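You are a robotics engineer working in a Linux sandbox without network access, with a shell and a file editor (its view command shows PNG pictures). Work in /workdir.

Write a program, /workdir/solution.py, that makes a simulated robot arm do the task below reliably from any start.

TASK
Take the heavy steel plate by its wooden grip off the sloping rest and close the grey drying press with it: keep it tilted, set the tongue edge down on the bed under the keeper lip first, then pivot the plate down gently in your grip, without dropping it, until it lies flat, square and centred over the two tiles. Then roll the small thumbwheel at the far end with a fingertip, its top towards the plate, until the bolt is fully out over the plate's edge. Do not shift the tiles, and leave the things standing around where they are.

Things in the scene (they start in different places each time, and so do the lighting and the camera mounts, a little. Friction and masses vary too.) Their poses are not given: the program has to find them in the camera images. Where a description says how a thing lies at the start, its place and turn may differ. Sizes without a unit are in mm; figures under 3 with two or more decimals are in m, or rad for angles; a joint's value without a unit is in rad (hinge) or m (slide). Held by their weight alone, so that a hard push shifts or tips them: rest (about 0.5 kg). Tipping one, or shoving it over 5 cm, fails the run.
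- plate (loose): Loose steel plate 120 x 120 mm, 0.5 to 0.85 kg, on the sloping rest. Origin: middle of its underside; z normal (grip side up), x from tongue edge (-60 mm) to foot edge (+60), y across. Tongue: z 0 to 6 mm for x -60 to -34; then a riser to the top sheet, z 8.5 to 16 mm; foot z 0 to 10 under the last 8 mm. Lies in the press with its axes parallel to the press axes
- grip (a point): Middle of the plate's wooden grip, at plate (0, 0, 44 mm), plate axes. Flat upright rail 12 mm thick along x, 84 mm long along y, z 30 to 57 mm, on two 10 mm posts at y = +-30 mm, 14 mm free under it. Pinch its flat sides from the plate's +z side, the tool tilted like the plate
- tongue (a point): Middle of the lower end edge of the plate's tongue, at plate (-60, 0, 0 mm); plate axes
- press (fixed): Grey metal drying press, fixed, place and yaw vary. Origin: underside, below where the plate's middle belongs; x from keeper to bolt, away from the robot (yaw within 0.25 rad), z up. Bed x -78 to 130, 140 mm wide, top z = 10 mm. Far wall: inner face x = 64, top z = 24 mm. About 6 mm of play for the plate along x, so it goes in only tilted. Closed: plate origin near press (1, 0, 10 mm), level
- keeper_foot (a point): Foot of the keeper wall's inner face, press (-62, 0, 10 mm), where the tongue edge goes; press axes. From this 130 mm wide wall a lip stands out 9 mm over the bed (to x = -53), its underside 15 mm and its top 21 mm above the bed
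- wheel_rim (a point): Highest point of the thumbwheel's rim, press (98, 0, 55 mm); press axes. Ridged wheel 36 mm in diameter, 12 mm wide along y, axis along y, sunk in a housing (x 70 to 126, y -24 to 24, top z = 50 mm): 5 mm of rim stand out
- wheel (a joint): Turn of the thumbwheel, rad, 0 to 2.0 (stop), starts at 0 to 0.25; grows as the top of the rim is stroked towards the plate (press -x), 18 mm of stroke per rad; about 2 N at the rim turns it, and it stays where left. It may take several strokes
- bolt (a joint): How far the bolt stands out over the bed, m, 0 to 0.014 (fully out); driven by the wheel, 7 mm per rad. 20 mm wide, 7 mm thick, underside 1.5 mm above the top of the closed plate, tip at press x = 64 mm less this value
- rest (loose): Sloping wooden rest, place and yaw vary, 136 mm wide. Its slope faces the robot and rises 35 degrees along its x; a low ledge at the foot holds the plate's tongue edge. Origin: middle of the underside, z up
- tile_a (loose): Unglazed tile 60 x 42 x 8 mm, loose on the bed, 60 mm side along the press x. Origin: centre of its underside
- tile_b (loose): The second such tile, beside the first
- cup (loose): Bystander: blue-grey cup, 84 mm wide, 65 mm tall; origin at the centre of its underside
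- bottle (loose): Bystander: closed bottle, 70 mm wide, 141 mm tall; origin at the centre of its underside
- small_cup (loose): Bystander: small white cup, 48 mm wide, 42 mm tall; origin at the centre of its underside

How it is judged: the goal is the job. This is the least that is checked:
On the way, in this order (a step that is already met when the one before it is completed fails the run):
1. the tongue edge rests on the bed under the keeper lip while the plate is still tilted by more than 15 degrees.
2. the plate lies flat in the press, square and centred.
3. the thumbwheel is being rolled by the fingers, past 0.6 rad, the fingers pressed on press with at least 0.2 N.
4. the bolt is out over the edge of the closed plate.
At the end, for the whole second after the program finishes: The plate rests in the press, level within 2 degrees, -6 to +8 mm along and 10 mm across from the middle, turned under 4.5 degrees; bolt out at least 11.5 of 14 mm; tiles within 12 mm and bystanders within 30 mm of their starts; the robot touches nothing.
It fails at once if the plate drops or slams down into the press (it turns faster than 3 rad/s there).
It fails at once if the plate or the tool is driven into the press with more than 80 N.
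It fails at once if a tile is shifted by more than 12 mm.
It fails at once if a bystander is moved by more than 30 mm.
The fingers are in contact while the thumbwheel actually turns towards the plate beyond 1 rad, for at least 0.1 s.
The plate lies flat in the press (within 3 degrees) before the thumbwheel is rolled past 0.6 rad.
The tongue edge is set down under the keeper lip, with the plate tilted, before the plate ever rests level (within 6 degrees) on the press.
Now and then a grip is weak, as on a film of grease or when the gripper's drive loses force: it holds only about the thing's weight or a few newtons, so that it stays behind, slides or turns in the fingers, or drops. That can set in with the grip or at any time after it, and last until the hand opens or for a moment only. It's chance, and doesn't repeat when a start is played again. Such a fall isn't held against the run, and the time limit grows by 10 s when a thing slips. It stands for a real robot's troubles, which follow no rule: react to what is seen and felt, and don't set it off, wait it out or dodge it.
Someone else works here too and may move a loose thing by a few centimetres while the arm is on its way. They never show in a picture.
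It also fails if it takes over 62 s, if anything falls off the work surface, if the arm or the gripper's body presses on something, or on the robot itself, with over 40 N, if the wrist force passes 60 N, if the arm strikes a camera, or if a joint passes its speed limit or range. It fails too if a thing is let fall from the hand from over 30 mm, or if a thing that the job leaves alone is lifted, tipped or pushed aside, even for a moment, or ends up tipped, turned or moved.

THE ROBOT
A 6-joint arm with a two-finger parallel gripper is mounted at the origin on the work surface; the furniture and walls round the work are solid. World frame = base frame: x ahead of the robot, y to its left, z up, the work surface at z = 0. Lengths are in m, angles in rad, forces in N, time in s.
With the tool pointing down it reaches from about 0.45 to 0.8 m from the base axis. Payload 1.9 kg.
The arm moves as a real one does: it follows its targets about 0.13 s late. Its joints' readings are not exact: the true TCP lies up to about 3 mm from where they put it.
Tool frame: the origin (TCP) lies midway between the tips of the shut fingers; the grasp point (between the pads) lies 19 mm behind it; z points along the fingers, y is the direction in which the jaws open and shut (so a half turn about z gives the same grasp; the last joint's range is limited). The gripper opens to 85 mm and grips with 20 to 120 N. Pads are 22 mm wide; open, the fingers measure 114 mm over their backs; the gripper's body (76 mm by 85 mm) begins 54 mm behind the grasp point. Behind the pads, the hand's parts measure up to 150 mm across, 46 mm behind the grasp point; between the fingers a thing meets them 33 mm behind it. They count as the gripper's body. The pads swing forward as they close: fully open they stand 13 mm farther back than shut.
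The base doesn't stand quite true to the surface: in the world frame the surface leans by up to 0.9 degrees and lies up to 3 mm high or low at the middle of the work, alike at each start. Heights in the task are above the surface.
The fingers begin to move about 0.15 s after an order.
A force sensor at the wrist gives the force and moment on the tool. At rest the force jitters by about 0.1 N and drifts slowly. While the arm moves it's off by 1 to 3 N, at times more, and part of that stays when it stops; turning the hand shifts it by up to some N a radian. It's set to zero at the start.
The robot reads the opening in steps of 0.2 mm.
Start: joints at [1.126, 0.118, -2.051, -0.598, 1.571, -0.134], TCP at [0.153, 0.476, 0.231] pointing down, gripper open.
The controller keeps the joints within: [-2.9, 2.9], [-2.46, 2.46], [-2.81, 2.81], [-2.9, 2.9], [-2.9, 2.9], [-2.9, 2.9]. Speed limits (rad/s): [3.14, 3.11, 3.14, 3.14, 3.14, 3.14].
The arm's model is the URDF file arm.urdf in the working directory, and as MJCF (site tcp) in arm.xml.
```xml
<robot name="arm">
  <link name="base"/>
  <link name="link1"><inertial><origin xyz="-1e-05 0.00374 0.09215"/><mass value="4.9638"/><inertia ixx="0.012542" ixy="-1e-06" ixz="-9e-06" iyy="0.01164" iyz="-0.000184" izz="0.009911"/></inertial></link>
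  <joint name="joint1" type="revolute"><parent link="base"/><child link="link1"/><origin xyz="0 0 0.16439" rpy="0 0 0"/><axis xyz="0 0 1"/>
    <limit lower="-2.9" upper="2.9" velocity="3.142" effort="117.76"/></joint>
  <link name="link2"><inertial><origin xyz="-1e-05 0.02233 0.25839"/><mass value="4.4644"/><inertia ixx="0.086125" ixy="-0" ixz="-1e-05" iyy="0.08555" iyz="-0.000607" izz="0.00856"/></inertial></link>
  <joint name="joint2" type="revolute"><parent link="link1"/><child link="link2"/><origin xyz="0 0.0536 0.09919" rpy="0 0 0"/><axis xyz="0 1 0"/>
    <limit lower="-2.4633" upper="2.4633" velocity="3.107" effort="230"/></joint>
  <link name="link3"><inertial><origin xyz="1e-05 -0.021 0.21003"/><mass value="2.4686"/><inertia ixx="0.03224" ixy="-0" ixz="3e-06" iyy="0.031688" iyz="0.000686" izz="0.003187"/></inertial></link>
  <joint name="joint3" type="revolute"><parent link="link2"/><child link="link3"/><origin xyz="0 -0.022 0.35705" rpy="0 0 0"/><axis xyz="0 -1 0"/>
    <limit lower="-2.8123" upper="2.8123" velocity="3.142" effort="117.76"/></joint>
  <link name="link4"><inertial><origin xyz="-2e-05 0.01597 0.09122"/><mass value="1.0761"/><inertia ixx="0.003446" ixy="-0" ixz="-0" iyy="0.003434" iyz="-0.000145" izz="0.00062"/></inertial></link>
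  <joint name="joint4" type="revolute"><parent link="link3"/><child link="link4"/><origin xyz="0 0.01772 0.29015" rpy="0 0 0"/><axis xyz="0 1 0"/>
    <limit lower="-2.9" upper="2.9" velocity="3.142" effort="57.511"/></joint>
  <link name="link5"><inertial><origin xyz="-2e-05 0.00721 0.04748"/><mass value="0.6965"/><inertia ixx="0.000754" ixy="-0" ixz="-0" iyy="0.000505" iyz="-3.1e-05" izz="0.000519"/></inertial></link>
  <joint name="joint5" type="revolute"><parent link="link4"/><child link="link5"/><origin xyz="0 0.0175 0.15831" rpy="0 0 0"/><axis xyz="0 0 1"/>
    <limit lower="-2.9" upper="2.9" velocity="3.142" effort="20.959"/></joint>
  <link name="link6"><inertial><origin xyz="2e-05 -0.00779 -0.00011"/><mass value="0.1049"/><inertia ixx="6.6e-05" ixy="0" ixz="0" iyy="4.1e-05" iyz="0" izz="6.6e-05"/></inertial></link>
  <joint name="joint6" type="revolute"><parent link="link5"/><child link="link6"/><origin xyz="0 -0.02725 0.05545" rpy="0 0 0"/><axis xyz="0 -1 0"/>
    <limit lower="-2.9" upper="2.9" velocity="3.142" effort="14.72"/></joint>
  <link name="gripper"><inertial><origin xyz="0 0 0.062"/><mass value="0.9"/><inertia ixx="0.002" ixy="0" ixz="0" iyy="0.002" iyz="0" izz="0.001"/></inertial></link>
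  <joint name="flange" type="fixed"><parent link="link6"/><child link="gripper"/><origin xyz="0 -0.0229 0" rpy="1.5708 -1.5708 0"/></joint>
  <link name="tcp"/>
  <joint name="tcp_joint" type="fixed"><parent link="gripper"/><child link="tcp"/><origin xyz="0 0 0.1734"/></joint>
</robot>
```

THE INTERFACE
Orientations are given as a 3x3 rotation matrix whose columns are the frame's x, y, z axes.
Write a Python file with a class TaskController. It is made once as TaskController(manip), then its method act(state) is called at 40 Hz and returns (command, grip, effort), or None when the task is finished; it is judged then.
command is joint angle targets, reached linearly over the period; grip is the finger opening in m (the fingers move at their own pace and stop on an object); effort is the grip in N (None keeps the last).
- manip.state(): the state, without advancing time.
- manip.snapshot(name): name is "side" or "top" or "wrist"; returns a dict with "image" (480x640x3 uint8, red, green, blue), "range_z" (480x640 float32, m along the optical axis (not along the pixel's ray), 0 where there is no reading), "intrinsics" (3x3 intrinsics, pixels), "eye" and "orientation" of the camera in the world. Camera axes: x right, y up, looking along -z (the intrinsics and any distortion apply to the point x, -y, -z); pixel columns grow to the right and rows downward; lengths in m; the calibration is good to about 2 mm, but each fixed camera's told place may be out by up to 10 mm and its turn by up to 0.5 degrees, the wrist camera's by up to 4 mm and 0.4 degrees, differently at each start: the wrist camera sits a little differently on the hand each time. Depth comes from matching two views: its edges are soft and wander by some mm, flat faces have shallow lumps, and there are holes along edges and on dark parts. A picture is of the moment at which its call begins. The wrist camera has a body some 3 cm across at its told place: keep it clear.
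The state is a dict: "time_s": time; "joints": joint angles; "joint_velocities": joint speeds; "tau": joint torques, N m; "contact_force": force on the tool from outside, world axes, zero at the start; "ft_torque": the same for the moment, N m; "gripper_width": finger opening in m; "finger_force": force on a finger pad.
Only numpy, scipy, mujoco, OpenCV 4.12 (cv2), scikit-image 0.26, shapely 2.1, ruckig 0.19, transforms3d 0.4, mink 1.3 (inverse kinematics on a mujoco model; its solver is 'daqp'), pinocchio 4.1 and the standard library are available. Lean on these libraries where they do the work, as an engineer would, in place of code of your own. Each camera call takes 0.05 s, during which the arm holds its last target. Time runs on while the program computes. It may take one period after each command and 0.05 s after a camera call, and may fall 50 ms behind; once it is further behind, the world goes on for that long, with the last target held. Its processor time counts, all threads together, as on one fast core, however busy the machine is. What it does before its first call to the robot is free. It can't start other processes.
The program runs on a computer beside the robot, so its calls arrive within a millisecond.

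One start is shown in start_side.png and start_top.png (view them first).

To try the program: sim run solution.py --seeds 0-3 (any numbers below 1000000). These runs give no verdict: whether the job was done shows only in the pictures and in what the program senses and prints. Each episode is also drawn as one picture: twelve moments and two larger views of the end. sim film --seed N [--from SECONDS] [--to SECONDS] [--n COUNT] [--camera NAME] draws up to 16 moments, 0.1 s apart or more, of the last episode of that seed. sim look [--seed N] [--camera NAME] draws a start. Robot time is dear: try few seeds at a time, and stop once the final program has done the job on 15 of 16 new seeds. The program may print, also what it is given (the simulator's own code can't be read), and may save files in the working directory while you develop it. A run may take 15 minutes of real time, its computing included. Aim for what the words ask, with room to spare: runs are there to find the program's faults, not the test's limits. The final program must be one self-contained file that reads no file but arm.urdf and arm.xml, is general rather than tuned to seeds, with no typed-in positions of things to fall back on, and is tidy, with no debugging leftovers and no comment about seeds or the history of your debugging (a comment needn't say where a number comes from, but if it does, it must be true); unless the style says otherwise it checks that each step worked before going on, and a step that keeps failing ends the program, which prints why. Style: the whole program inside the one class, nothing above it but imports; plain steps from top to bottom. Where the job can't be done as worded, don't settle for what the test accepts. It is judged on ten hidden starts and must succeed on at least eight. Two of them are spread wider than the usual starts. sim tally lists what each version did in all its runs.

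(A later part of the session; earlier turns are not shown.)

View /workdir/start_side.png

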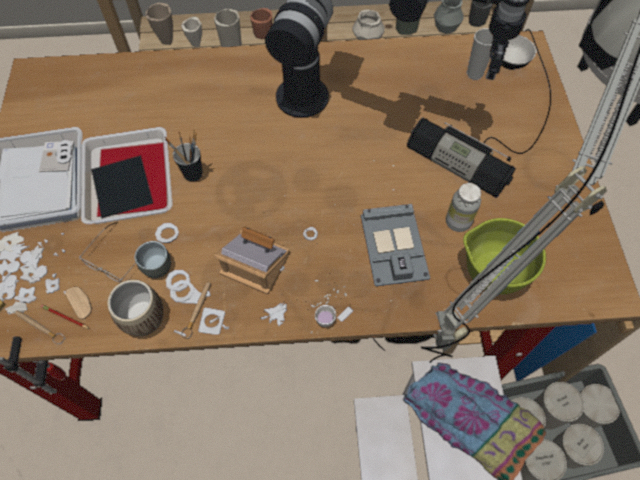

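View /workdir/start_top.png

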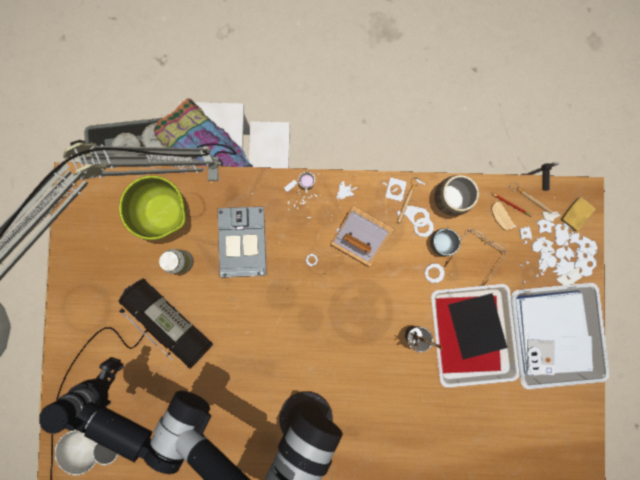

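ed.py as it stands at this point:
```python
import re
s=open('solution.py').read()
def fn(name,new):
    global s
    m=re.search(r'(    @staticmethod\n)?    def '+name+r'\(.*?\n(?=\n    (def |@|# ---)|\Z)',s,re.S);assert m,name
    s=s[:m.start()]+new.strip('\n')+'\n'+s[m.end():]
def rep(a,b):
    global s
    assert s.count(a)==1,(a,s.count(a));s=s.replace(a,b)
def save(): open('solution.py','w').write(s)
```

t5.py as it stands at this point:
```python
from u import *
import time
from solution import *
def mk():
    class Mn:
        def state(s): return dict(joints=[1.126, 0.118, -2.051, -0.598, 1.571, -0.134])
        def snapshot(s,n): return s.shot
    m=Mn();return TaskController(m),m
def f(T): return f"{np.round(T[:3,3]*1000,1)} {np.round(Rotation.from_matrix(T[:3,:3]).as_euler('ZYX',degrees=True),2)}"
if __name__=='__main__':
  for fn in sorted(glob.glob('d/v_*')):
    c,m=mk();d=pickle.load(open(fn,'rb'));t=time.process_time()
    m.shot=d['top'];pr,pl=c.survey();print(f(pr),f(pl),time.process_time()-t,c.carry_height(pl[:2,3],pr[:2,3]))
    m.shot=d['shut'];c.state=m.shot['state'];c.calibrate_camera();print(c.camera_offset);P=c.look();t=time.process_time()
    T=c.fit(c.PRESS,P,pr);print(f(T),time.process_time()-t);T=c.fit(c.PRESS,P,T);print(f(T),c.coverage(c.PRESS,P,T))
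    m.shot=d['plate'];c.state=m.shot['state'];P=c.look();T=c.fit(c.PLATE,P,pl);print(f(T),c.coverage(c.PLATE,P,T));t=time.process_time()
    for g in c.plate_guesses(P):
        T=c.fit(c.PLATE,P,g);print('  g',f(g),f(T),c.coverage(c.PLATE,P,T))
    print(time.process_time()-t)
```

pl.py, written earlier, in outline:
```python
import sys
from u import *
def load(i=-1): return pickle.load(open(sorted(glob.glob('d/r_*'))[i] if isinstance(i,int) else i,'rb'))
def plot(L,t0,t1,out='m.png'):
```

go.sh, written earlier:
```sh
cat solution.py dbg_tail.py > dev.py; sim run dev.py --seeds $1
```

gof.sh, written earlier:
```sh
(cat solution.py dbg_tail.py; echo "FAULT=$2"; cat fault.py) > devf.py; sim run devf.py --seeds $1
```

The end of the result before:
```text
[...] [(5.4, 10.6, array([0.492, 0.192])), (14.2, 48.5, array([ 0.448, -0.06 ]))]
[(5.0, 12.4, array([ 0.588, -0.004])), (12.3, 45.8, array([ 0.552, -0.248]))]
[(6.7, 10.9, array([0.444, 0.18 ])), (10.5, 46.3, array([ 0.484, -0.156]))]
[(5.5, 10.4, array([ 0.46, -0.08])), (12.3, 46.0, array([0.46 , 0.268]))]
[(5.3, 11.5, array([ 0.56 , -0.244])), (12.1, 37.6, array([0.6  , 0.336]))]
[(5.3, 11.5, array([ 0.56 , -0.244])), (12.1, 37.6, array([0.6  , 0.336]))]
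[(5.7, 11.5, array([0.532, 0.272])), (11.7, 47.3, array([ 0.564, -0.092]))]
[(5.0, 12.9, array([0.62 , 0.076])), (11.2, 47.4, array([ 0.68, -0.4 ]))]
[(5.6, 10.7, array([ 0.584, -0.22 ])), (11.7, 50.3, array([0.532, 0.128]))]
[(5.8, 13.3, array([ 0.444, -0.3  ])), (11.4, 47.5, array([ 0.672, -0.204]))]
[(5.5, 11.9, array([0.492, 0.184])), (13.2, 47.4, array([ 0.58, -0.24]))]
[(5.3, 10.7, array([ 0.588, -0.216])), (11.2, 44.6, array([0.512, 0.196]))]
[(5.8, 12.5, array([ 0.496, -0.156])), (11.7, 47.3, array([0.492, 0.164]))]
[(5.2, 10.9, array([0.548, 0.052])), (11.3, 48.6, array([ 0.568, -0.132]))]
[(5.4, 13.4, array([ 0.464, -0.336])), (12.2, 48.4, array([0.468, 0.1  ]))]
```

```bash
cd /workdir; sed -n 1,345p solution.py; awk 'length>120' solution.py
```

```text
import cv2
import mink
import mujoco
import numpy as np
import ruckig
from scipy import ndimage
from scipy.optimize import least_squares
from scipy.spatial import cKDTree
from scipy.spatial.transform import Rotation


class TaskController:
    """Closes the drying press with the steel plate, then rolls the bolt out.

    The job is a generator that yields one command per period. Poses are 4x4 matrices; units are m, rad, N, s.
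    """

    class Retry(Exception):
        """Placing the plate went wrong in a way that a fresh grip may cure."""

    class Stop(Exception):
        """The job can't go on."""

    DT = 0.025
    JOINT_RANGE = np.array([2.9, 2.46, 2.81, 2.74, 2.9, 2.9])     # joint 4: the wrist meets the forearm at 2.76
    JOINT_ROOM = np.array([0.05, 0.05, 0.07, 0.03, 0.05, 0.05])   # kept free at the ends of moves

    # Shapes, as boxes (x0, x1, y0, y1, z0, z1) in each thing's own frame. Slabs reach below
    # their true underside, so that a fit can't mistake the top face for it.
    PRESS = np.array([[-78, 130, -70, 70, -30, 10],     # bed
                      [-78, -53, -65, 65, -30, 31],     # keeper and its lip
                      [64, 70, -65, 65, -30, 24],       # far wall
                      [70, 126, -24, 24, -30, 50]]) / 1000      # wheel housing
    PLATE = np.array([[-60, -30, -60, 60, -30, 6],      # tongue
                      [-34, 60, -60, 60, -30, 16],      # top sheet
                      [-6, 6, -42, 42, 30, 57]]) / 1000         # grip rail
    BED = 0.010
    KEEPER = -0.062
    TONGUE = -0.060
    WHEEL = np.array([0.098, 0.0, 0.055])
    REST_SLOPE = np.radians(35)

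    AREA = (0.28, 0.90, -0.50, 0.50)    # part of the table that is searched: x0, x1, y0, y1
    CELL = 0.004                        # of the height map
    TILTS = np.radians(np.arange(25, 17, -1))   # of the plate as its tongue goes under the lip, best first
    PAST_LIP = -0.045                   # press x at which the tilted tongue passes between lip and tiles
    PINCH = 0.022                       # height of the fingertips in the plate's frame
    STAND_OFF = 0.054                   # from the pinch back to where the fingertips clear the rail
    OPEN = 0.042                        # finger opening round the rail
    SOFT, FIRM = 20.0, 100.0            # grip forces

    def __init__(self, manip):
        cv2.setNumThreads(1)
        self.manip = manip
        self.arm = mink.Configuration(mujoco.MjModel.from_xml_path("arm.xml"))
        self.tcp_task = mink.FrameTask("tcp", "site", position_cost=1.0, orientation_cost=0.3)
        self.camera_offset = np.zeros(3)    # correction of the wrist camera's place, tool axes
        self.grip = 0.0                     # ordered opening of the fingers
        self.effort = self.FIRM
        self.in_hand = None                 # the plate's pose in the tool's frame, while it is held
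        self.weight = None                  # of the plate, while it hangs free
        self.weightless = 0.0               # for how long that weight has not been felt
        self.tongue_was_set = False
        self.state = manip.state()
        self.q = np.array(self.state["joints"])
        self.target = self.forward(self.q)
        self.steps = self.job()

    def act(self, state):
        self.state = state
        try:
            return next(self.steps, None)
        except (self.Stop, self.Retry) as why:
            print(f"Stopped: {why}")
            return None

    # ------------------------------------------------------------------ the job

    def job(self):
        press, plate = self.survey()
        yield from self.measure_press(press)
        self.tilt = self.choose_tilt()
        yield from self.close_press(plate)
        yield from self.roll_bolt_out()
        print("Done: the plate lies in the press and the bolt is out.")

    def survey(self):
        """Rough poses of the press and of the plate on its rest, from the top camera."""
        self.heights = self.height_map(self.manip.snapshot("top"))
        press = self.match(self.PRESS, [self.pose(yaw=a) for a in np.arange(-0.5, 0.51, 0.1)], rim=4)
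        plate = self.match(self.PLATE, [self.pose((0, 0, 0.065), a, self.REST_SLOPE)
                                        for a in np.arange(-1.05, 1.06, 0.15)], rim=0)
        return press, plate

    def measure_press(self, rough):
        yield from self.swing(rough @ self.hand((0.02, 0.04, 0.19)))
        yield from self.wait(0.3)
        self.calibrate_camera()
        self.grip = self.OPEN
        points = self.look()
        self.press = self.fit(self.PRESS, points, self.fit(self.PRESS, points, rough))
        if self.coverage(self.PRESS, points, self.press) < 0.5:
            raise self.Stop("the press was not recognised")

    def choose_tilt(self):
        """The best tilt that the arm can reach at the keeper."""
        for tilt in self.TILTS:
            tool = self.press @ self.pose((self.KEEPER, 0, self.BED), 0, tilt) @ self.hand((-self.TONGUE, 0, self.PINCH + 0.005))
            if all(self.inverse(self.shifted(tool, (0, 0, up)), self.JOINT_ROOM) is not None for up in (0, 0.03)):
                return tilt
        raise self.Stop("the press is too near to set the tongue down tilted")

    def close_press(self, rough):
        self.plate = rough      # where it was last seen or held
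        for _ in range(5):
            try:
                yield from self.locate_plate(rough)
                if not (self.tongue_was_set and self.is_closed()):
                    yield from self.grasp()
                    if np.linalg.norm(self.plate[:2, 3] - self.press[:2, 3]) < 0.03:
                        yield from self.raise_from_press()
                    else:
                        yield from self.carry()
                    yield from self.set_tongue()
                    yield from self.pivot_down()
                    yield from self.let_go()
                    yield from self.check_closed()
                return
            except self.Retry as why:
                print(f"{self.state['time_s']:.1f} s: {why}; trying again")
                yield from self.let_go()
        raise self.Stop("the plate could not be placed in five tries")

    def locate_plate(self, rest):
        """Look for the plate where it should be, then from higher up, then at the rest and at the press."""
        for place, height in ((self.plate, 0.18), (self.plate, 0.30), (rest, 0.26), (self.press, 0.26)):
            view = self.pose((*place[:2, 3], 0), self.yaw(place), 0.25) @ self.hand((0.02, 0.02, height))
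            if np.linalg.norm(view[:2, 3] - self.target[:2, 3]) > 0.1 and self.target[2, 3] < 0.17:
                yield from self.line(self.shifted(self.target, (0, 0, 0.17 - self.target[2, 3])))
            yield from self.swing(self.within_reach(view))
            yield from self.wait(0.25)
            if self.see_plate():
                return
        raise self.Stop("the plate was not found")

    def grasp(self):
        """Close in on the rail with a fresh look at each stage, as the plate may have been moved."""
        pinch = self.hand((0, 0, self.PINCH))
        for _ in range(4):
            yield from self.line(self.within_reach(self.plate @ pinch, self.STAND_OFF))
            if not (yield from self.plate_stayed()):
                continue
            if (yield from self.line(self.within_reach(self.plate @ pinch), 0.08, guard=10.0)):
                raise self.Retry("the fingers met something on the way to the grip")
            if (yield from self.plate_stayed()):
                break
            yield from self.line(self.within_reach(self.target, self.STAND_OFF))
        else:
            raise self.Retry("the plate keeps moving")
        yield from self.line(self.within_reach(self.plate @ pinch))
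        self.lay, self.unloaded = self.plate, self.force()

        # Pinch softly and rise a little first, so the plate can settle between the pads without pressing
        # on the rest. It needs more room for that if the tool is less tilted than it is.
        room = 0.0015 + 0.075 * abs(self.target[:3, 2] @ self.plate[:3, 0])
        self.effort = self.SOFT
        for self.grip in np.linspace(self.OPEN, 0.0, 28):
            yield self.command()
        yield from self.wait(0.2)
        if not 0.008 < self.state["gripper_width"] < 0.020:
            raise self.Retry("the fingers did not close on the rail")
        self.in_hand = np.linalg.inv(self.tool()) @ self.plate
        yield from self.line(self.shifted(self.target, (0, 0, room)))
        self.effort = self.FIRM
        yield from self.wait(0.2)

    def plate_stayed(self):
        before = self.plate
        yield from self.wait(0.25)
        if not self.see_plate():
            raise self.Retry("the plate is no longer where it was")
        return self.gap(before, self.plate) < 0.007

    def carry(self):
        """Raise the plate a little, then clear of everything, checking the grip each time; take it over the bed."""
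        gripped = self.in_hand
        edge = self.local(self.press, self.tongue_edge())
        yaw = self.yaw(np.linalg.inv(self.press) @ self.lay)
        height = max(edge[2] + 0.012, self.carry_height(self.lay[:2, 3], self.press[:2, 3]))
        yield from self.line(self.shifted(self.target, (0, 0, 0.012)), 0.04, guard=30.0)
        yield from self.check_grip(gripped)
        yield from self.line(self.within_reach(self.holding((*edge[:2], height), self.tilt, yaw)))
        yield from self.check_grip(gripped)
        yield from self.swing(self.within_reach(self.holding((self.PAST_LIP, 0, height), self.tilt)), pace=0.6)

    def check_grip(self, gripped):
        """If the plate has slid or the grip feels weak, put it back where it lay, to be gripped afresh."""
        yield from self.wait(0.25)
        weight = self.unloaded[2] - self.force()[2]
        self.see_plate_in_hand()
        if self.gap(gripped, self.in_hand) < 0.005 and weight > 3.0 and self.state["finger_force"] > self.FIRM / 2:
            self.weight = weight
            return
        self.weight = None
        back = self.lay @ np.linalg.inv(self.in_hand)
        if self.plate[2, 3] > self.lay[2, 3] + 0.025:
            yield from self.line(self.within_reach(self.shifted(back, (0, 0, 0.02))), guard=10.0)
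        yield from self.line(self.within_reach(back), 0.03, guard=max(weight, 0) + 3.0)
        raise self.Retry("the grip is too weak for the plate")

    def raise_from_press(self):
        """Tilt a plate that lies badly in the press, drawing its tongue out if it is under the lip."""
        edge = self.local(self.press, self.tongue_edge())
        yaw = self.yaw(np.linalg.inv(self.press) @ self.plate)
        if edge[2] < self.BED + 0.012 and edge[0] < self.PAST_LIP:
            for x in (max(edge[0], -0.057), self.PAST_LIP):
                yield from self.line(self.holding((x, edge[1], self.BED + 0.003), self.tilt, yaw), 0.05, guard=30.0)
        else:
            yield from self.line(self.shifted(self.target, (0, 0, 0.015)), 0.04, guard=30.0)

    def set_tongue(self):
        """Pass the tongue under the lip, feel for the bed, then for the keeper wall."""
        x, z = self.press[:3, 0], self.press[:3, 2]
        seat = self.KEEPER + 0.006 * np.sin(self.tilt), 0, self.BED     # the tongue's upper corner is at the wall
        over_bed = self.PAST_LIP, 0, self.BED + 0.028
        for _ in range(3):
            yield from self.line(self.holding(over_bed, self.tilt), 0.14, guard=10.0)
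            yield from self.wait(0.25)
            self.see_plate_in_hand()
            self.weight = None
            yield from self.line(self.holding(over_bed, self.tilt))
            yield from self.line(self.holding((self.PAST_LIP, 0, self.BED + 0.004), self.tilt), 0.04, guard=5.0)
            yield from self.line(self.shifted(self.target, -0.010 * x), 0.03, guard=6.0)
            yield from self.wait(0.2)
            self.hanging = self.force()
            yield from self.touch(-z, 0.010, 2.5)
            yield from self.wait(0.15)
            yield from self.touch(-x, 0.010, 5.0)
            yield from self.line(self.shifted(self.target, 0.0005 * x))
            yield from self.wait(0.2)
            yield from self.touch(-z, 0.003, 3.5 - (self.force() - self.hanging) @ z, speed=0.004)
            yield from self.wait(0.15)
            self.see_plate_in_hand()
            edge = self.local(self.press, self.tongue_edge())
            if np.all(abs(edge - seat) < (0.004, 0.007, 0.004)):
                self.tongue_was_set = True
                return
            print(f"{self.state['time_s']:.1f} s: the tongue is not at the keeper's foot; setting it again")
            yield from self.line(self.shifted(self.target, (self.PAST_LIP - edge[0]) * x + 0.002 * z), 0.04, guard=20.0)
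        raise self.Stop("the tongue can't be set under the lip")

    def pivot_down(self):
        """Turn the plate about its tongue edge, which is kept lightly on the bed, until the press carries it."""
        ordered = np.linalg.inv(self.press) @ self.target @ self.in_hand
        edge = (ordered @ self.pose((self.TONGUE, 0, 0)))[:3, 3]
        tilt, yaw = np.arcsin(ordered[2, 0]), self.yaw(ordered)
        for s in self.ramp(3.0):
            push = (self.force() - self.hanging) @ self.press[:3, :3]
            if np.linalg.norm(push) > 30.0:
                raise self.Retry("the plate caught on its way down")
            edge[0] += 0.0002 * (push[0] - np.clip(push[0], -4, 10)) * self.DT
            edge[1] -= 1.5 * self.local(self.press, self.tongue_edge())[1] * self.DT
            edge[2] += 0.0005 * (push[2] - np.clip(push[2], 5, 12)) * self.DT
            yield self.command(self.holding(edge, tilt * (1 - s), yaw * (1 - s)))
        yield from self.wait(0.15)
        yield from self.touch(-self.press[:3, 2], 0.007, 9.0 - (self.force() - self.hanging)[2], speed=0.004)

    def let_go(self):
        """Open the fingers and draw them off the rail."""
        self.in_hand = self.weight = None
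        if self.grip < self.OPEN:
            for self.grip in np.linspace(self.state["gripper_width"], self.OPEN, 16):
                yield self.command()
            yield from self.wait(0.2)
        yield from self.line(self.within_reach(self.target, self.STAND_OFF))

    def check_closed(self):
        yield from self.wait(0.25)
        if not (self.see_plate() and self.is_closed()):
            raise self.Retry("the plate does not lie flat and square in the press")

    def is_closed(self):
        seen = np.linalg.inv(self.press) @ self.plate
        return (np.all(abs(seen[:3, 3] - (0.001, 0, self.BED)) < (0.006, 0.007, 0.005))
                and seen[2, 2] > np.cos(np.radians(1.8)) and abs(self.yaw(seen)) < np.radians(3.5))

    def roll_bolt_out(self):
        """Stroke the wheel with the shut fingertips until the bolt is seen to have stopped, fully out."""
        self.grip = 0.0
        start = self.WHEEL + (0.007, 0, 0.004)
        yield from self.line(self.press @ self.hand(start + (0, 0, 0.03)))
        out = 0.0
        for _ in range(7):
            yield from self.line(self.press @ self.hand(start), 0.08, guard=10.0)
            yield from self.wait(0.2)
            free = self.force()
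            if not (yield from self.touch(-self.press[:3, 2], 0.010, 3.0)):
                raise self.Stop("the fingertips did not meet the wheel")
            tip = self.local(self.press, self.target[:3, 3])
            start[2] = tip[2] + 0.003
            for s in self.ramp(1.0):
                push = (self.force() - free) @ self.press[:3, :3]
                tip[0] = start[0] - 0.017 * s
                tip[1] += 0.0006 * push[1] * self.DT
                tip[2] += np.clip(0.0004 * (push[2] - 7.0), -0.003, 0.006) * self.DT
                yield self.command(self.press @ self.hand(tip))
            yield from self.wait(0.1)
            yield from self.line(self.press @ self.hand((*tip[:2], start[2] + 0.001)))
            yield from self.wait(0.15)
            before, out = out, self.bolt_out()
            if out > 0.0128 and out - before < 0.0015:
                break
        else:
            raise self.Stop(f"the bolt is only {out * 1000:.1f} mm out")
        yield from self.line(self.shifted(self.target, (0, 0, 0.06)))
        yield from self.wait(0.2)

    # ------------------------------------------------------------------ seeing

    @staticmethod
    def cloud(shot, step):
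        """World points of every step-th pixel that has a depth."""
        K, depth = shot["intrinsics"], shot["range_z"][::step, ::step]
        v, u = np.nonzero(depth > 0)
        rays = np.c_[(u * step - K[0, 2]) / K[0, 0], (K[1, 2] - v * step) / K[1, 1], -np.ones(len(u))]
        return (rays * depth[v, u, None]) @ shot["orientation"].T + shot["eye"]

    def look(self):
        """Points seen by the wrist camera, without the hand's own."""
        tool, shot = self.tool(), self.manip.snapshot("wrist")
        self.eye = shot["eye"] + tool[:3, :3] @ self.camera_offset
        points = self.cloud({**shot, "eye": self.eye}, 2)
        p = self.local(tool, points)
        own = (abs(p[:, 0]) < 0.018) & (abs(p[:, 1]) < 0.08) & (p[:, 2] < 0.004) | (p[:, 2] < -0.05)
        return points[~own & (points[:, 2] > -0.02)]

    def calibrate_camera(self):
        """The shut pads' side face shows the wrist camera's error along the jaws' direction."""
        p = self.local(self.tool(), self.cloud(self.manip.snapshot("wrist"), 1))
        p = p[np.all(abs(p - (0.01, 0, -0.02)) < (0.012, 0.02, 0.01), axis=1)]
        if len(p) < 100:
            raise self.Stop("the wrist camera does not see the fingers")
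        face = p[p[:, 0] > np.percentile(p[:, 0], 80) - 0.0012]
        self.camera_offset[1] = -np.mean(np.percentile(face[:, 1], [10, 90]))

            tool = self.press @ self.pose((self.KEEPER, 0, self.BED), 0, tilt) @ self.hand((-self.TONGUE, 0, self.PINCH + 0.005))
        covered = np.all((p[..., :2] > boxes[:, 0:4:2]) & (p < boxes[:, 1::2])[..., :2], axis=2) & (p[..., 2] < boxes[:, 5])
            if spread[1] > 0.006 ** 2 or spread[2] < 0.015 ** 2 or any(np.linalg.norm(origin - f) < 0.012 for f in found):
```

```bash
cd /workdir; cat > e8.py <<'E'
import ed
from ed import *
rep('''        for tilt in self.TILTS:
            tool = self.press @ self.pose((self.KEEPER, 0, self.BED), 0, tilt) @ self.hand((-self.TONGUE, 0, self.PINCH + 0.005))
''','''        pinch = self.hand((-self.TONGUE, 0, self.PINCH + 0.005))    # seen from the tongue edge
        for tilt in self.TILTS:
            tool = self.press @ self.pose((self.KEEPER, 0, self.BED), 0, tilt) @ pinch
''')
rep('''        covered = np.all((p[..., :2] > boxes[:, 0:4:2]) & (p < boxes[:, 1::2])[..., :2], axis=2) & (p[..., 2] < boxes[:, 5])
''','''        covered = np.all(p[..., :2] > boxes[:, 0:4:2], axis=2) & np.all(p < boxes[:, 1::2], axis=2)
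''')
rep('''            if spread[1] > 0.006 ** 2 or spread[2] < 0.015 ** 2 or any(np.linalg.norm(origin - f) < 0.012 for f in found):
''','''            is_rail = spread[1] < 0.006 ** 2 and spread[2] > 0.015 ** 2
            if not is_rail or any(np.linalg.norm(origin - other) < 0.012 for other in found):
''')
rep("self.within_reach(self.plate @ pinch), 0.08, guard=10.0","self.within_reach(self.plate @ pinch), 0.06, guard=8.0")
rep('''        self.grip = 0.0                     # ordered''','''        self.eye = None                     # that place at the last picture
        self.heights = None                 # map of the table at the start
        self.press = None
        self.tilt = None                    # of the plate while it is carried and set down
        self.plate = None                   # where it was last seen or held
        self.lay = None                     # where it lay when it was gripped
        self.unloaded = None                # wrist force just before gripping
        self.hanging = None                 # wrist force just before the tongue meets the bed
        self.grip = 0.0                     # ordered''')
rep("self.plate = rough      # where it was last seen or held","self.plate = rough")
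rep('''    def close_press(self, rough):
''','''    def close_press(self, rough):
        """Put the plate in the press; after a slip or a drop, find it and start again."""
''')
rep('''    def measure_press(self, rough):
''','''    def measure_press(self, rough):
        """The exact pose of the press, from the wrist camera."""
''')
rep('''    BED = 0.010
    KEEPER = -0.062
    TONGUE = -0.060
    WHEEL = np.array([0.098, 0.0, 0.055])
''','''    BED = 0.010                         # press z of the bed's top
    KEEPER = -0.062                     # press x of the keeper wall's inner face
    TONGUE = -0.060                     # plate x of the tongue edge
    WHEEL = np.array([0.098, 0, 0.055])     # top of the rim, in the press's frame
''')
rep('''            self.see_plate_in_hand()
            edge = self.local(self.press, self.tongue_edge())
            if np.all(abs(edge - seat) < (0.004, 0.007, 0.004)):''','''            self.see_plate_in_hand()
            edge = self.local(self.press, self.tongue_edge())
            if on_bed and at_wall and np.all(abs(edge - seat) < (0.004, 0.007, 0.004)):''') if 0 else None
save()
E
python e8.py; awk 'length>120' solution.py
cat > fault.py <<'E'

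_Dbg=TaskController
class TaskController(_Dbg):
    done=False;on=False
    def act(s,st):
        r=super().act(st)
        if r is None: return r
        if not s.done and s.weight is not None: s.on=s.done=True;print('weak from',st['time_s'])
        if s.on and r[1]>.03: s.on=False
        return (r[0],r[1],20.) if s.on else r
E
sh gof.sh 112 0 | cut -c1-170
cat > t12.py <<'E'
from t5 import *
from pl import load
for fn in sorted(glob.glob('d/r_*')):
    L=load(fn);S=[s['plate'] for s in L['shots'][3:7]]
    if len(S)==4:print(np.round([np.linalg.norm(S[i+1][:2,3]-S[i][:2,3])*1000 for i in range(3)]),end=' ')
E
python t12.py
```

```text
seed 112: ran (35.77 s, 1.17 s of it while the program computed)
  peaks (forces smoothed over 0.04 s; joint_speed as a share of its limit): {'wrist_N': 13.79, 'joint_speed': 0.39}
  printed:
    4.3 locate_plate [0.77, 0.77] inpress [ 22.1 350.1  59.1] [ -7.59 -34.71  -0.28] inhand [-13.6 -34.  -99. ] [  3.42 -19.93   0.61] F [ 0.5 -0.4  0.2] ff 0
    6.3 plate_stayed [0.87, 0.87] inpress [ 21.2 350.3  58.9] [ -7.99 -34.81  -0.29] inhand [ -0.4  -1.3 -54. ] [-0.4  -0.12 -0.33] F [ 0.1 -0.3  0.4] ff 0
    8.2 plate_stayed [0.67, 0.67] inpress [ 21.1 350.3  58.7] [ -7.93 -34.83  -0.34] inhand [-0.4 -0.  -0.4] [ 0.06  0.03 -0.02] F [-0.1 -0.3  0.4] ff 0
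    10.3 see_plate_in [0.64, 0.64] inpress [ 20.2 350.5  71.5] [ -7.82 -34.65  -0.36] inhand [-1.1  0.1 -0.1] [0.1  0.15 0.03] F [ 0.2 -0.1 -7.9] ff 98
    weak from 10.3
    11.7 see_plate_in [0.64, 0.64] inpress [ 25.  349.6 143.2] [ -8.06 -24.88  -0.08] inhand [-1.   0.2 -0.1] [0.07 0.16 0.03] F [ 0.2 -0.1 -8. ] ff 98
    14.9 see_plate_in [0.63, 0.63] inpress [ 9.6 -0.1 63.9] [-7.000e-02 -2.503e+01 -2.000e-02] inhand [-0.9  0.1 -0.1] [-0.02  0.16 -0.02] F [ 0.4 -0.2 -7.8] ff 97
    19.5 see_plate_in [0.57, 0.57] inpress [-6.1 -0.1 35.3] [  0.37 -25.4   -0.3 ] inhand [-1.2 -0.  -0.1] [ 0.3  -0.09 -0.16] F [ 7.   0.3 -3.5] ff 98
    24.2 check_closed [0.81, 0.81] inpress [-1.4  1.3  9.8] [-0.13  0.01  0.02] inhand [ -2.3  -0.9 -55.4] [ 0.17 -0.02 -0.12] F [ 0.1 -0.2 -0.2] ff 0
    28.5 bolt 7.9
    31.0 bolt 12.7
    33.7 bolt 14.1
    Done: the plate lies in the press and the bolt is out.
    d/r_1799215967271738979.pkl cam -0.001
seed 112 drawn, picture: /workdir/pics/film_33_112.png
1 run
[14.  2.  1.] [11.  1.  1.] [11.  0.  0.] [13.  1.  0.] [4. 0. 1.] [8. 1. 1.] [2. 0. 1.] [6. 1. 1.] [6. 0. 1.] [11.  0.  0.] [11.  0.  0.] [13.  1.  0.] [19.  1.  1.] [12.  0.  1.] [9. 1. 1.] [22.  1.  1.] [7. 0. 1.] [24.  1.  0.] [7. 1. 1.] [6. 1. 1.] [16.  1.  1.]
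```

```bash
cd /workdir; python pl.py -1 17 25
```

View /workdir/m.png

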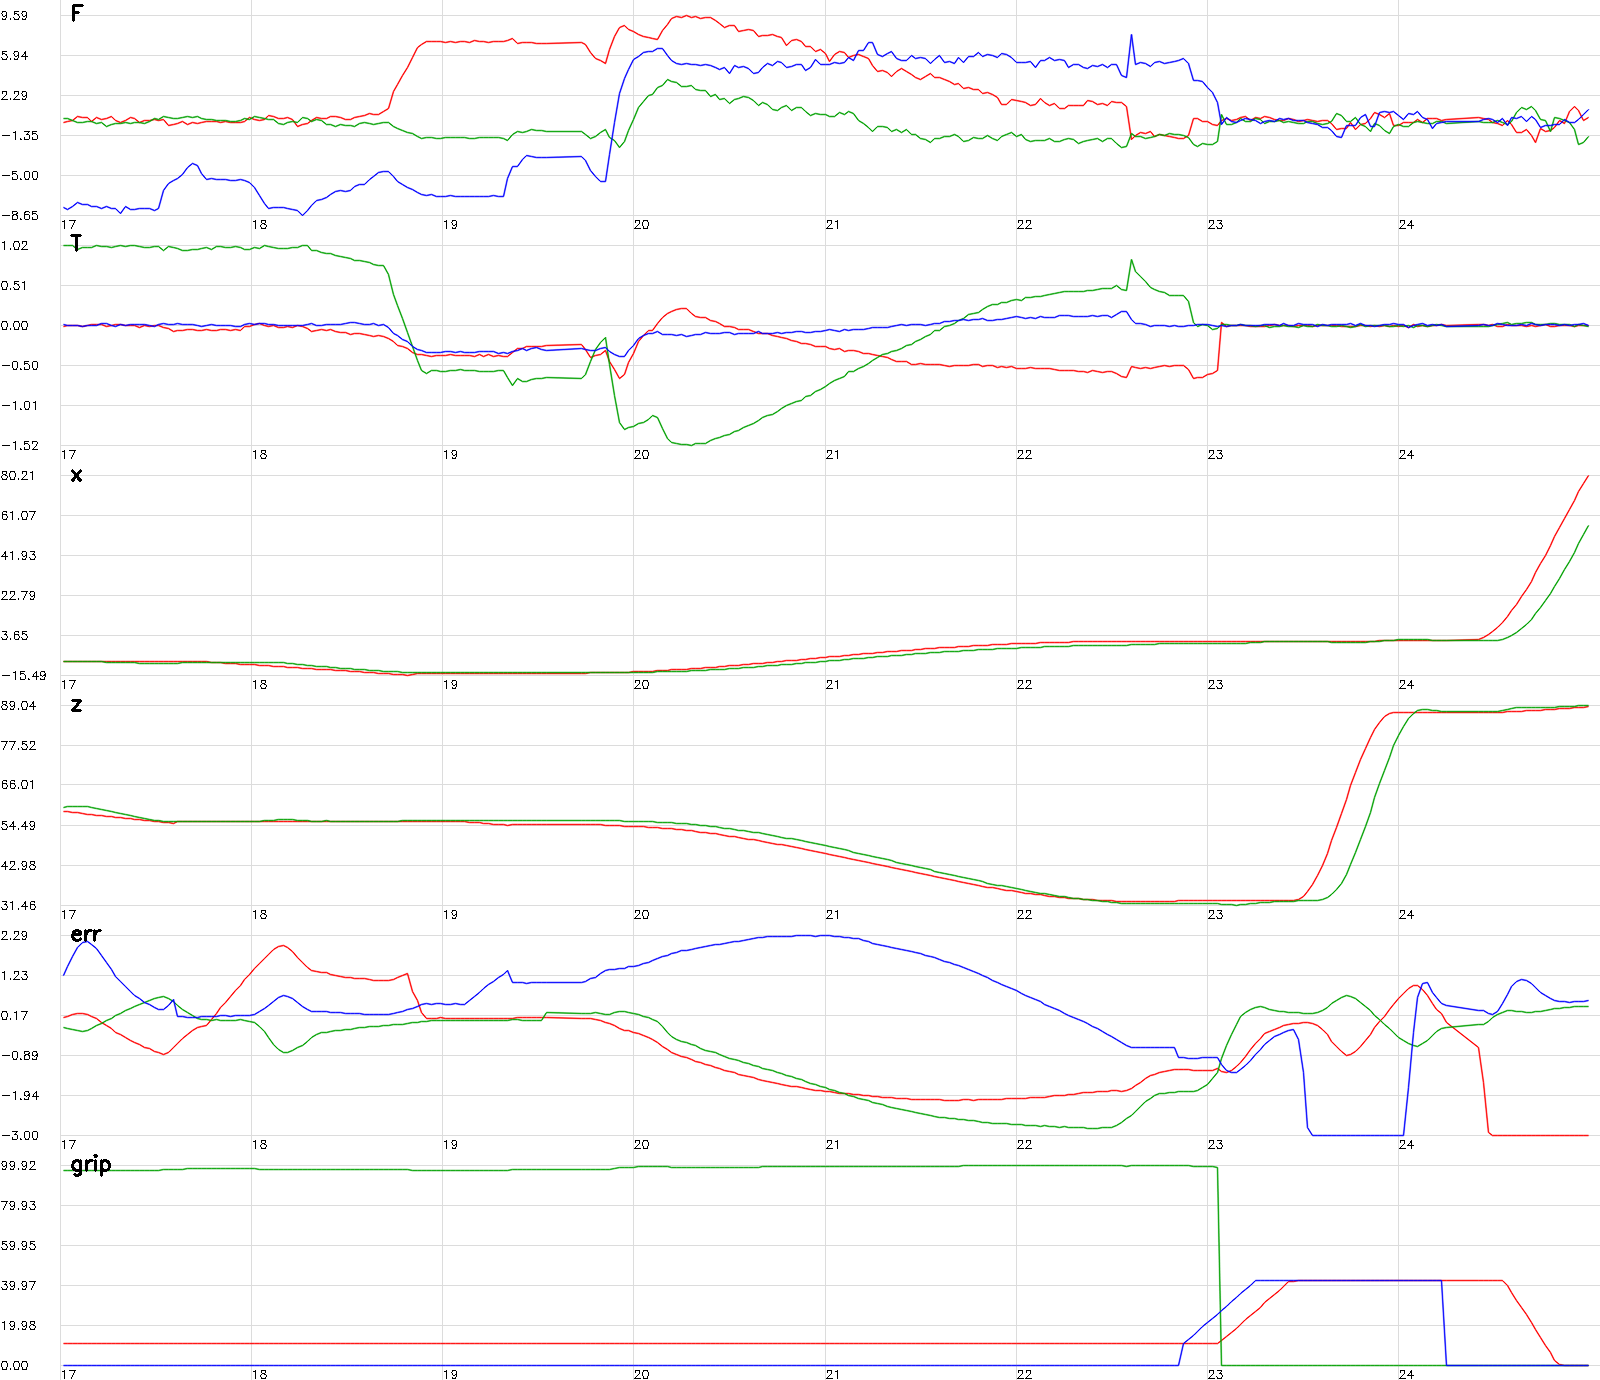

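```bash
cd /workdir; cat > e9.py <<'E'
from ed import *
rep('''        tilt, yaw = np.arcsin(ordered[2, 0]), self.yaw(ordered)
''','''        tilt, yaw = np.arcsin(ordered[2, 0]), self.yaw(ordered)
        hinge = self.local(self.press, self.tongue_edge())[0], 0.0
''')
rep('''            edge[0] += 0.0002 * (push[0] - np.clip(push[0], -4, 10)) * self.DT
            edge[1] -= 1.5 * self.local(self.press, self.tongue_edge())[1] * self.DT
''','''            edge[:2] += 1.5 * (hinge - self.local(self.press, self.tongue_edge())[:2]) * self.DT
''')
save()
E
python e9.py; cat > fault.py <<'E'

_Dbg=TaskController
class TaskController(_Dbg):
    done=False;on=False
    def act(s,st):
        if s.on: st=dict(st,finger_force=10.)
        r=super().act(st)
        if r is None: return r
        if not s.done and s.weight is not None: s.on=s.done=True;print('weak from',st['time_s'])
        if s.on and r[1]>.03: s.on=False
        return r
E
sh gof.sh 112 0 | cut -c1-170; sh go.sh 117 | cut -c1-170; python pl.py -2 10 36
```

View /workdir/m.png

```text
seed 112: ran (51.1 s, 1.68 s of it while the program computed)
  peaks (forces smoothed over 0.04 s; joint_speed as a share of its limit): {'wrist_N': 19.3, 'joint_speed': 0.39}
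  printed:
    4.3 locate_plate [0.77, 0.77] inpress [ 21.7 350.   59.1] [ -7.59 -34.69  -0.31] inhand [-13.6 -34.2 -99.1] [  3.4  -19.91   0.58] F [ 0.6 -0.4  0. ] ff 0
    6.3 plate_stayed [0.86, 0.86] inpress [ 20.9 350.5  59. ] [ -7.88 -34.82  -0.33] inhand [ -0.2  -1.1 -53.9] [-0.31 -0.14 -0.28] F [-0.  -0.2  0.2] ff 0
    8.2 plate_stayed [0.67, 0.67] inpress [ 20.9 350.6  58.9] [ -8.14 -34.79  -0.2 ] inhand [-0.4  0.1 -0.4] [-0.21  0.08 -0.04] F [-0.1 -0.3  0.3] ff 0
    10.3 see_plate_in [0.64, 0.64] inpress [ 20.3 350.6  71.4] [ -7.87 -34.66  -0.3 ] inhand [-0.8  0.1 -0.2] [0.25 0.08 0.05] F [-0.  -0.1 -7.9] ff 98
    weak from 10.325
    11.7 see_plate_in [0.63, 0.63] inpress [ 24.8 350.2 143.3] [ -8.39 -24.87  -0.07] inhand [-0.6  0.2 -0.3] [ 0.04  0.12 -0.02] F [ 0.2 -0.1 -7.9] ff 10
    13.9 s: the grip is too weak for the plate; trying again
    16.9 locate_plate [0.77, 0.77] inpress [ 21.1 350.4  59. ] [ -7.6  -34.75  -0.24] inhand [ -3.9 -20.5 -99.8] [  0.49 -20.09  -0.06] F [ 0.2 -0.4 -0.1] ff 0
    18.8 plate_stayed [0.87, 0.87] inpress [ 20.4 350.4  59. ] [ -7.92 -34.86  -0.37] inhand [ -2.4   0.6 -53.8] [-0.04  0.02 -0.34] F [ 0.3 -0.1 -0.2] ff 0
    20.7 plate_stayed [0.67, 0.67] inpress [ 20.4 350.5  58.9] [ -7.97 -34.81  -0.25] inhand [-0.3  0.1 -0.3] [-0.03  0.09  0.08] F [-0.1 -0.3 -0.1] ff 0
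    22.9 see_plate_in [0.63, 0.63] inpress [ 19.6 350.7  71.4] [ -7.76 -34.63  -0.36] inhand [-0.9  0.1 -0.2] [ 0.16  0.13 -0.01] F [ 0.2 -0.1 -8.1] ff 98
    24.3 see_plate_in [0.64, 0.64] inpress [ 24.4 349.5 143.4] [ -8.12 -24.9   -0.05] inhand [-0.7  0.1 -0.1] [ 0.08  0.13 -0.  ] F [ 0.  -0.2 -8.1] ff 98
    27.5 see_plate_in [0.63, 0.63] inpress [ 9.3  0.1 63.8] [  0.26 -25.03  -0.12] inhand [-1.   0.1 -0.2] [ 0.3   0.13 -0.01] F [ 0.  -0.1 -8. ] ff 97
    32.2 see_plate_in [0.57, 0.57] inpress [-6.2  0.  35.4] [  0.33 -25.35  -0.26] inhand [-1.  -0.  -0.2] [ 0.55 -0.05 -0.13] F [ 6.3  0.9 -2.8] ff 98
    36.9 check_closed [0.81, 0.81] inpress [-0.1  0.4  9.8] [-0.49  0.03  0.01] inhand [ -2.6  -2.1 -55.6] [ 0.07  0.04 -0.1 ] F [ 0.1 -0.1 -0.4] ff 0
    41.2 bolt 8.3
    43.7 bolt 12.4
    46.4 bolt 14.2
    49.0 bolt 13.9
    Done: the plate lies in the press and the bolt is out.
    d/r_1799216036133911333.pkl cam -0.0012
seed 112 drawn, picture: /workdir/pics/film_34_112.png
1 run
seed 117: ran (36.33 s, 1.16 s of it while the program computed)
  peaks (forces smoothed over 0.04 s; joint_speed as a share of its limit): {'wrist_N': 14.98, 'joint_speed': 0.38}
  printed:
    4.4 locate_plate [0.77, 0.77] inpress [ 75.3 300.9  59. ] [  5.6  -34.9   -0.16] inhand [  -8.4  -27.7 -106.3] [  1.65 -19.9    0.28] F [-0.6  0.2  0.2] ff 0
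    6.0 plate_stayed [0.85, 0.85] inpress [ 76.1 301.2  59.6] [  5.41 -34.89  -0.19] inhand [  0.9  -1.3 -54.5] [-0.23  0.03 -0.14] F [-1.1  0.4  0. ] ff 0
    7.9 plate_stayed [0.67, 0.67] inpress [ 75.6 301.1  59.2] [  5.97 -34.86  -0.46] inhand [-0.7 -0.1 -0.2] [0.45 0.03 0.04] F [-0.9  0.3 -0.1] ff 0
    10.1 see_plate_in [0.6, 0.6] inpress [ 74.5 301.4  71.9] [  5.99 -34.43  -0.36] inhand [-1.   0.5  0. ] [0.02 0.4  0.11] F [-1.   0.2 -6.2] ff 98
    11.4 see_plate_in [0.6, 0.6] inpress [ 79.4 301.7 141.8] [ 5.580e+00 -2.488e+01  2.000e-02] inhand [-0.9  0.6 -0. ] [-0.2   0.4   0.08] F [-0.8  0.1 -6.4] ff 98
    14.2 see_plate_in [0.59, 0.59] inpress [ 9.3  0.3 63.7] [ 1.400e-01 -2.497e+01 -2.000e-02] inhand [-0.8  0.6  0. ] [-0.07  0.42  0.1 ] F [-0.9  0.1 -5.5] ff 97
    18.4 see_plate_in [0.54, 0.54] inpress [-3.7 -0.1 36.4] [  0.34 -25.62  -0.23] inhand [-0.6  0.5 -0. ] [ 0.2  -0.01  0.02] F [ 6.8 -1.  -1.5] ff 98
    23.0 check_closed [0.81, 0.81] inpress [ 2.2 -0.2 10. ] [-0.82  0.02  0.02] inhand [ -2.3  -2.7 -55.7] [-0.64  0.07  0.05] F [-0.8 -0.3  0.2] ff 0
    26.5 bolt 6.4
    28.9 bolt 12.1
    31.6 bolt 14.3
    34.2 bolt 14.2
    Done: the plate lies in the press and the bolt is out.
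    d/r_1799216090528556999.pkl cam 0.0008
seed 117 drawn, picture: /workdir/pics/film_35_117.png
1 run
```

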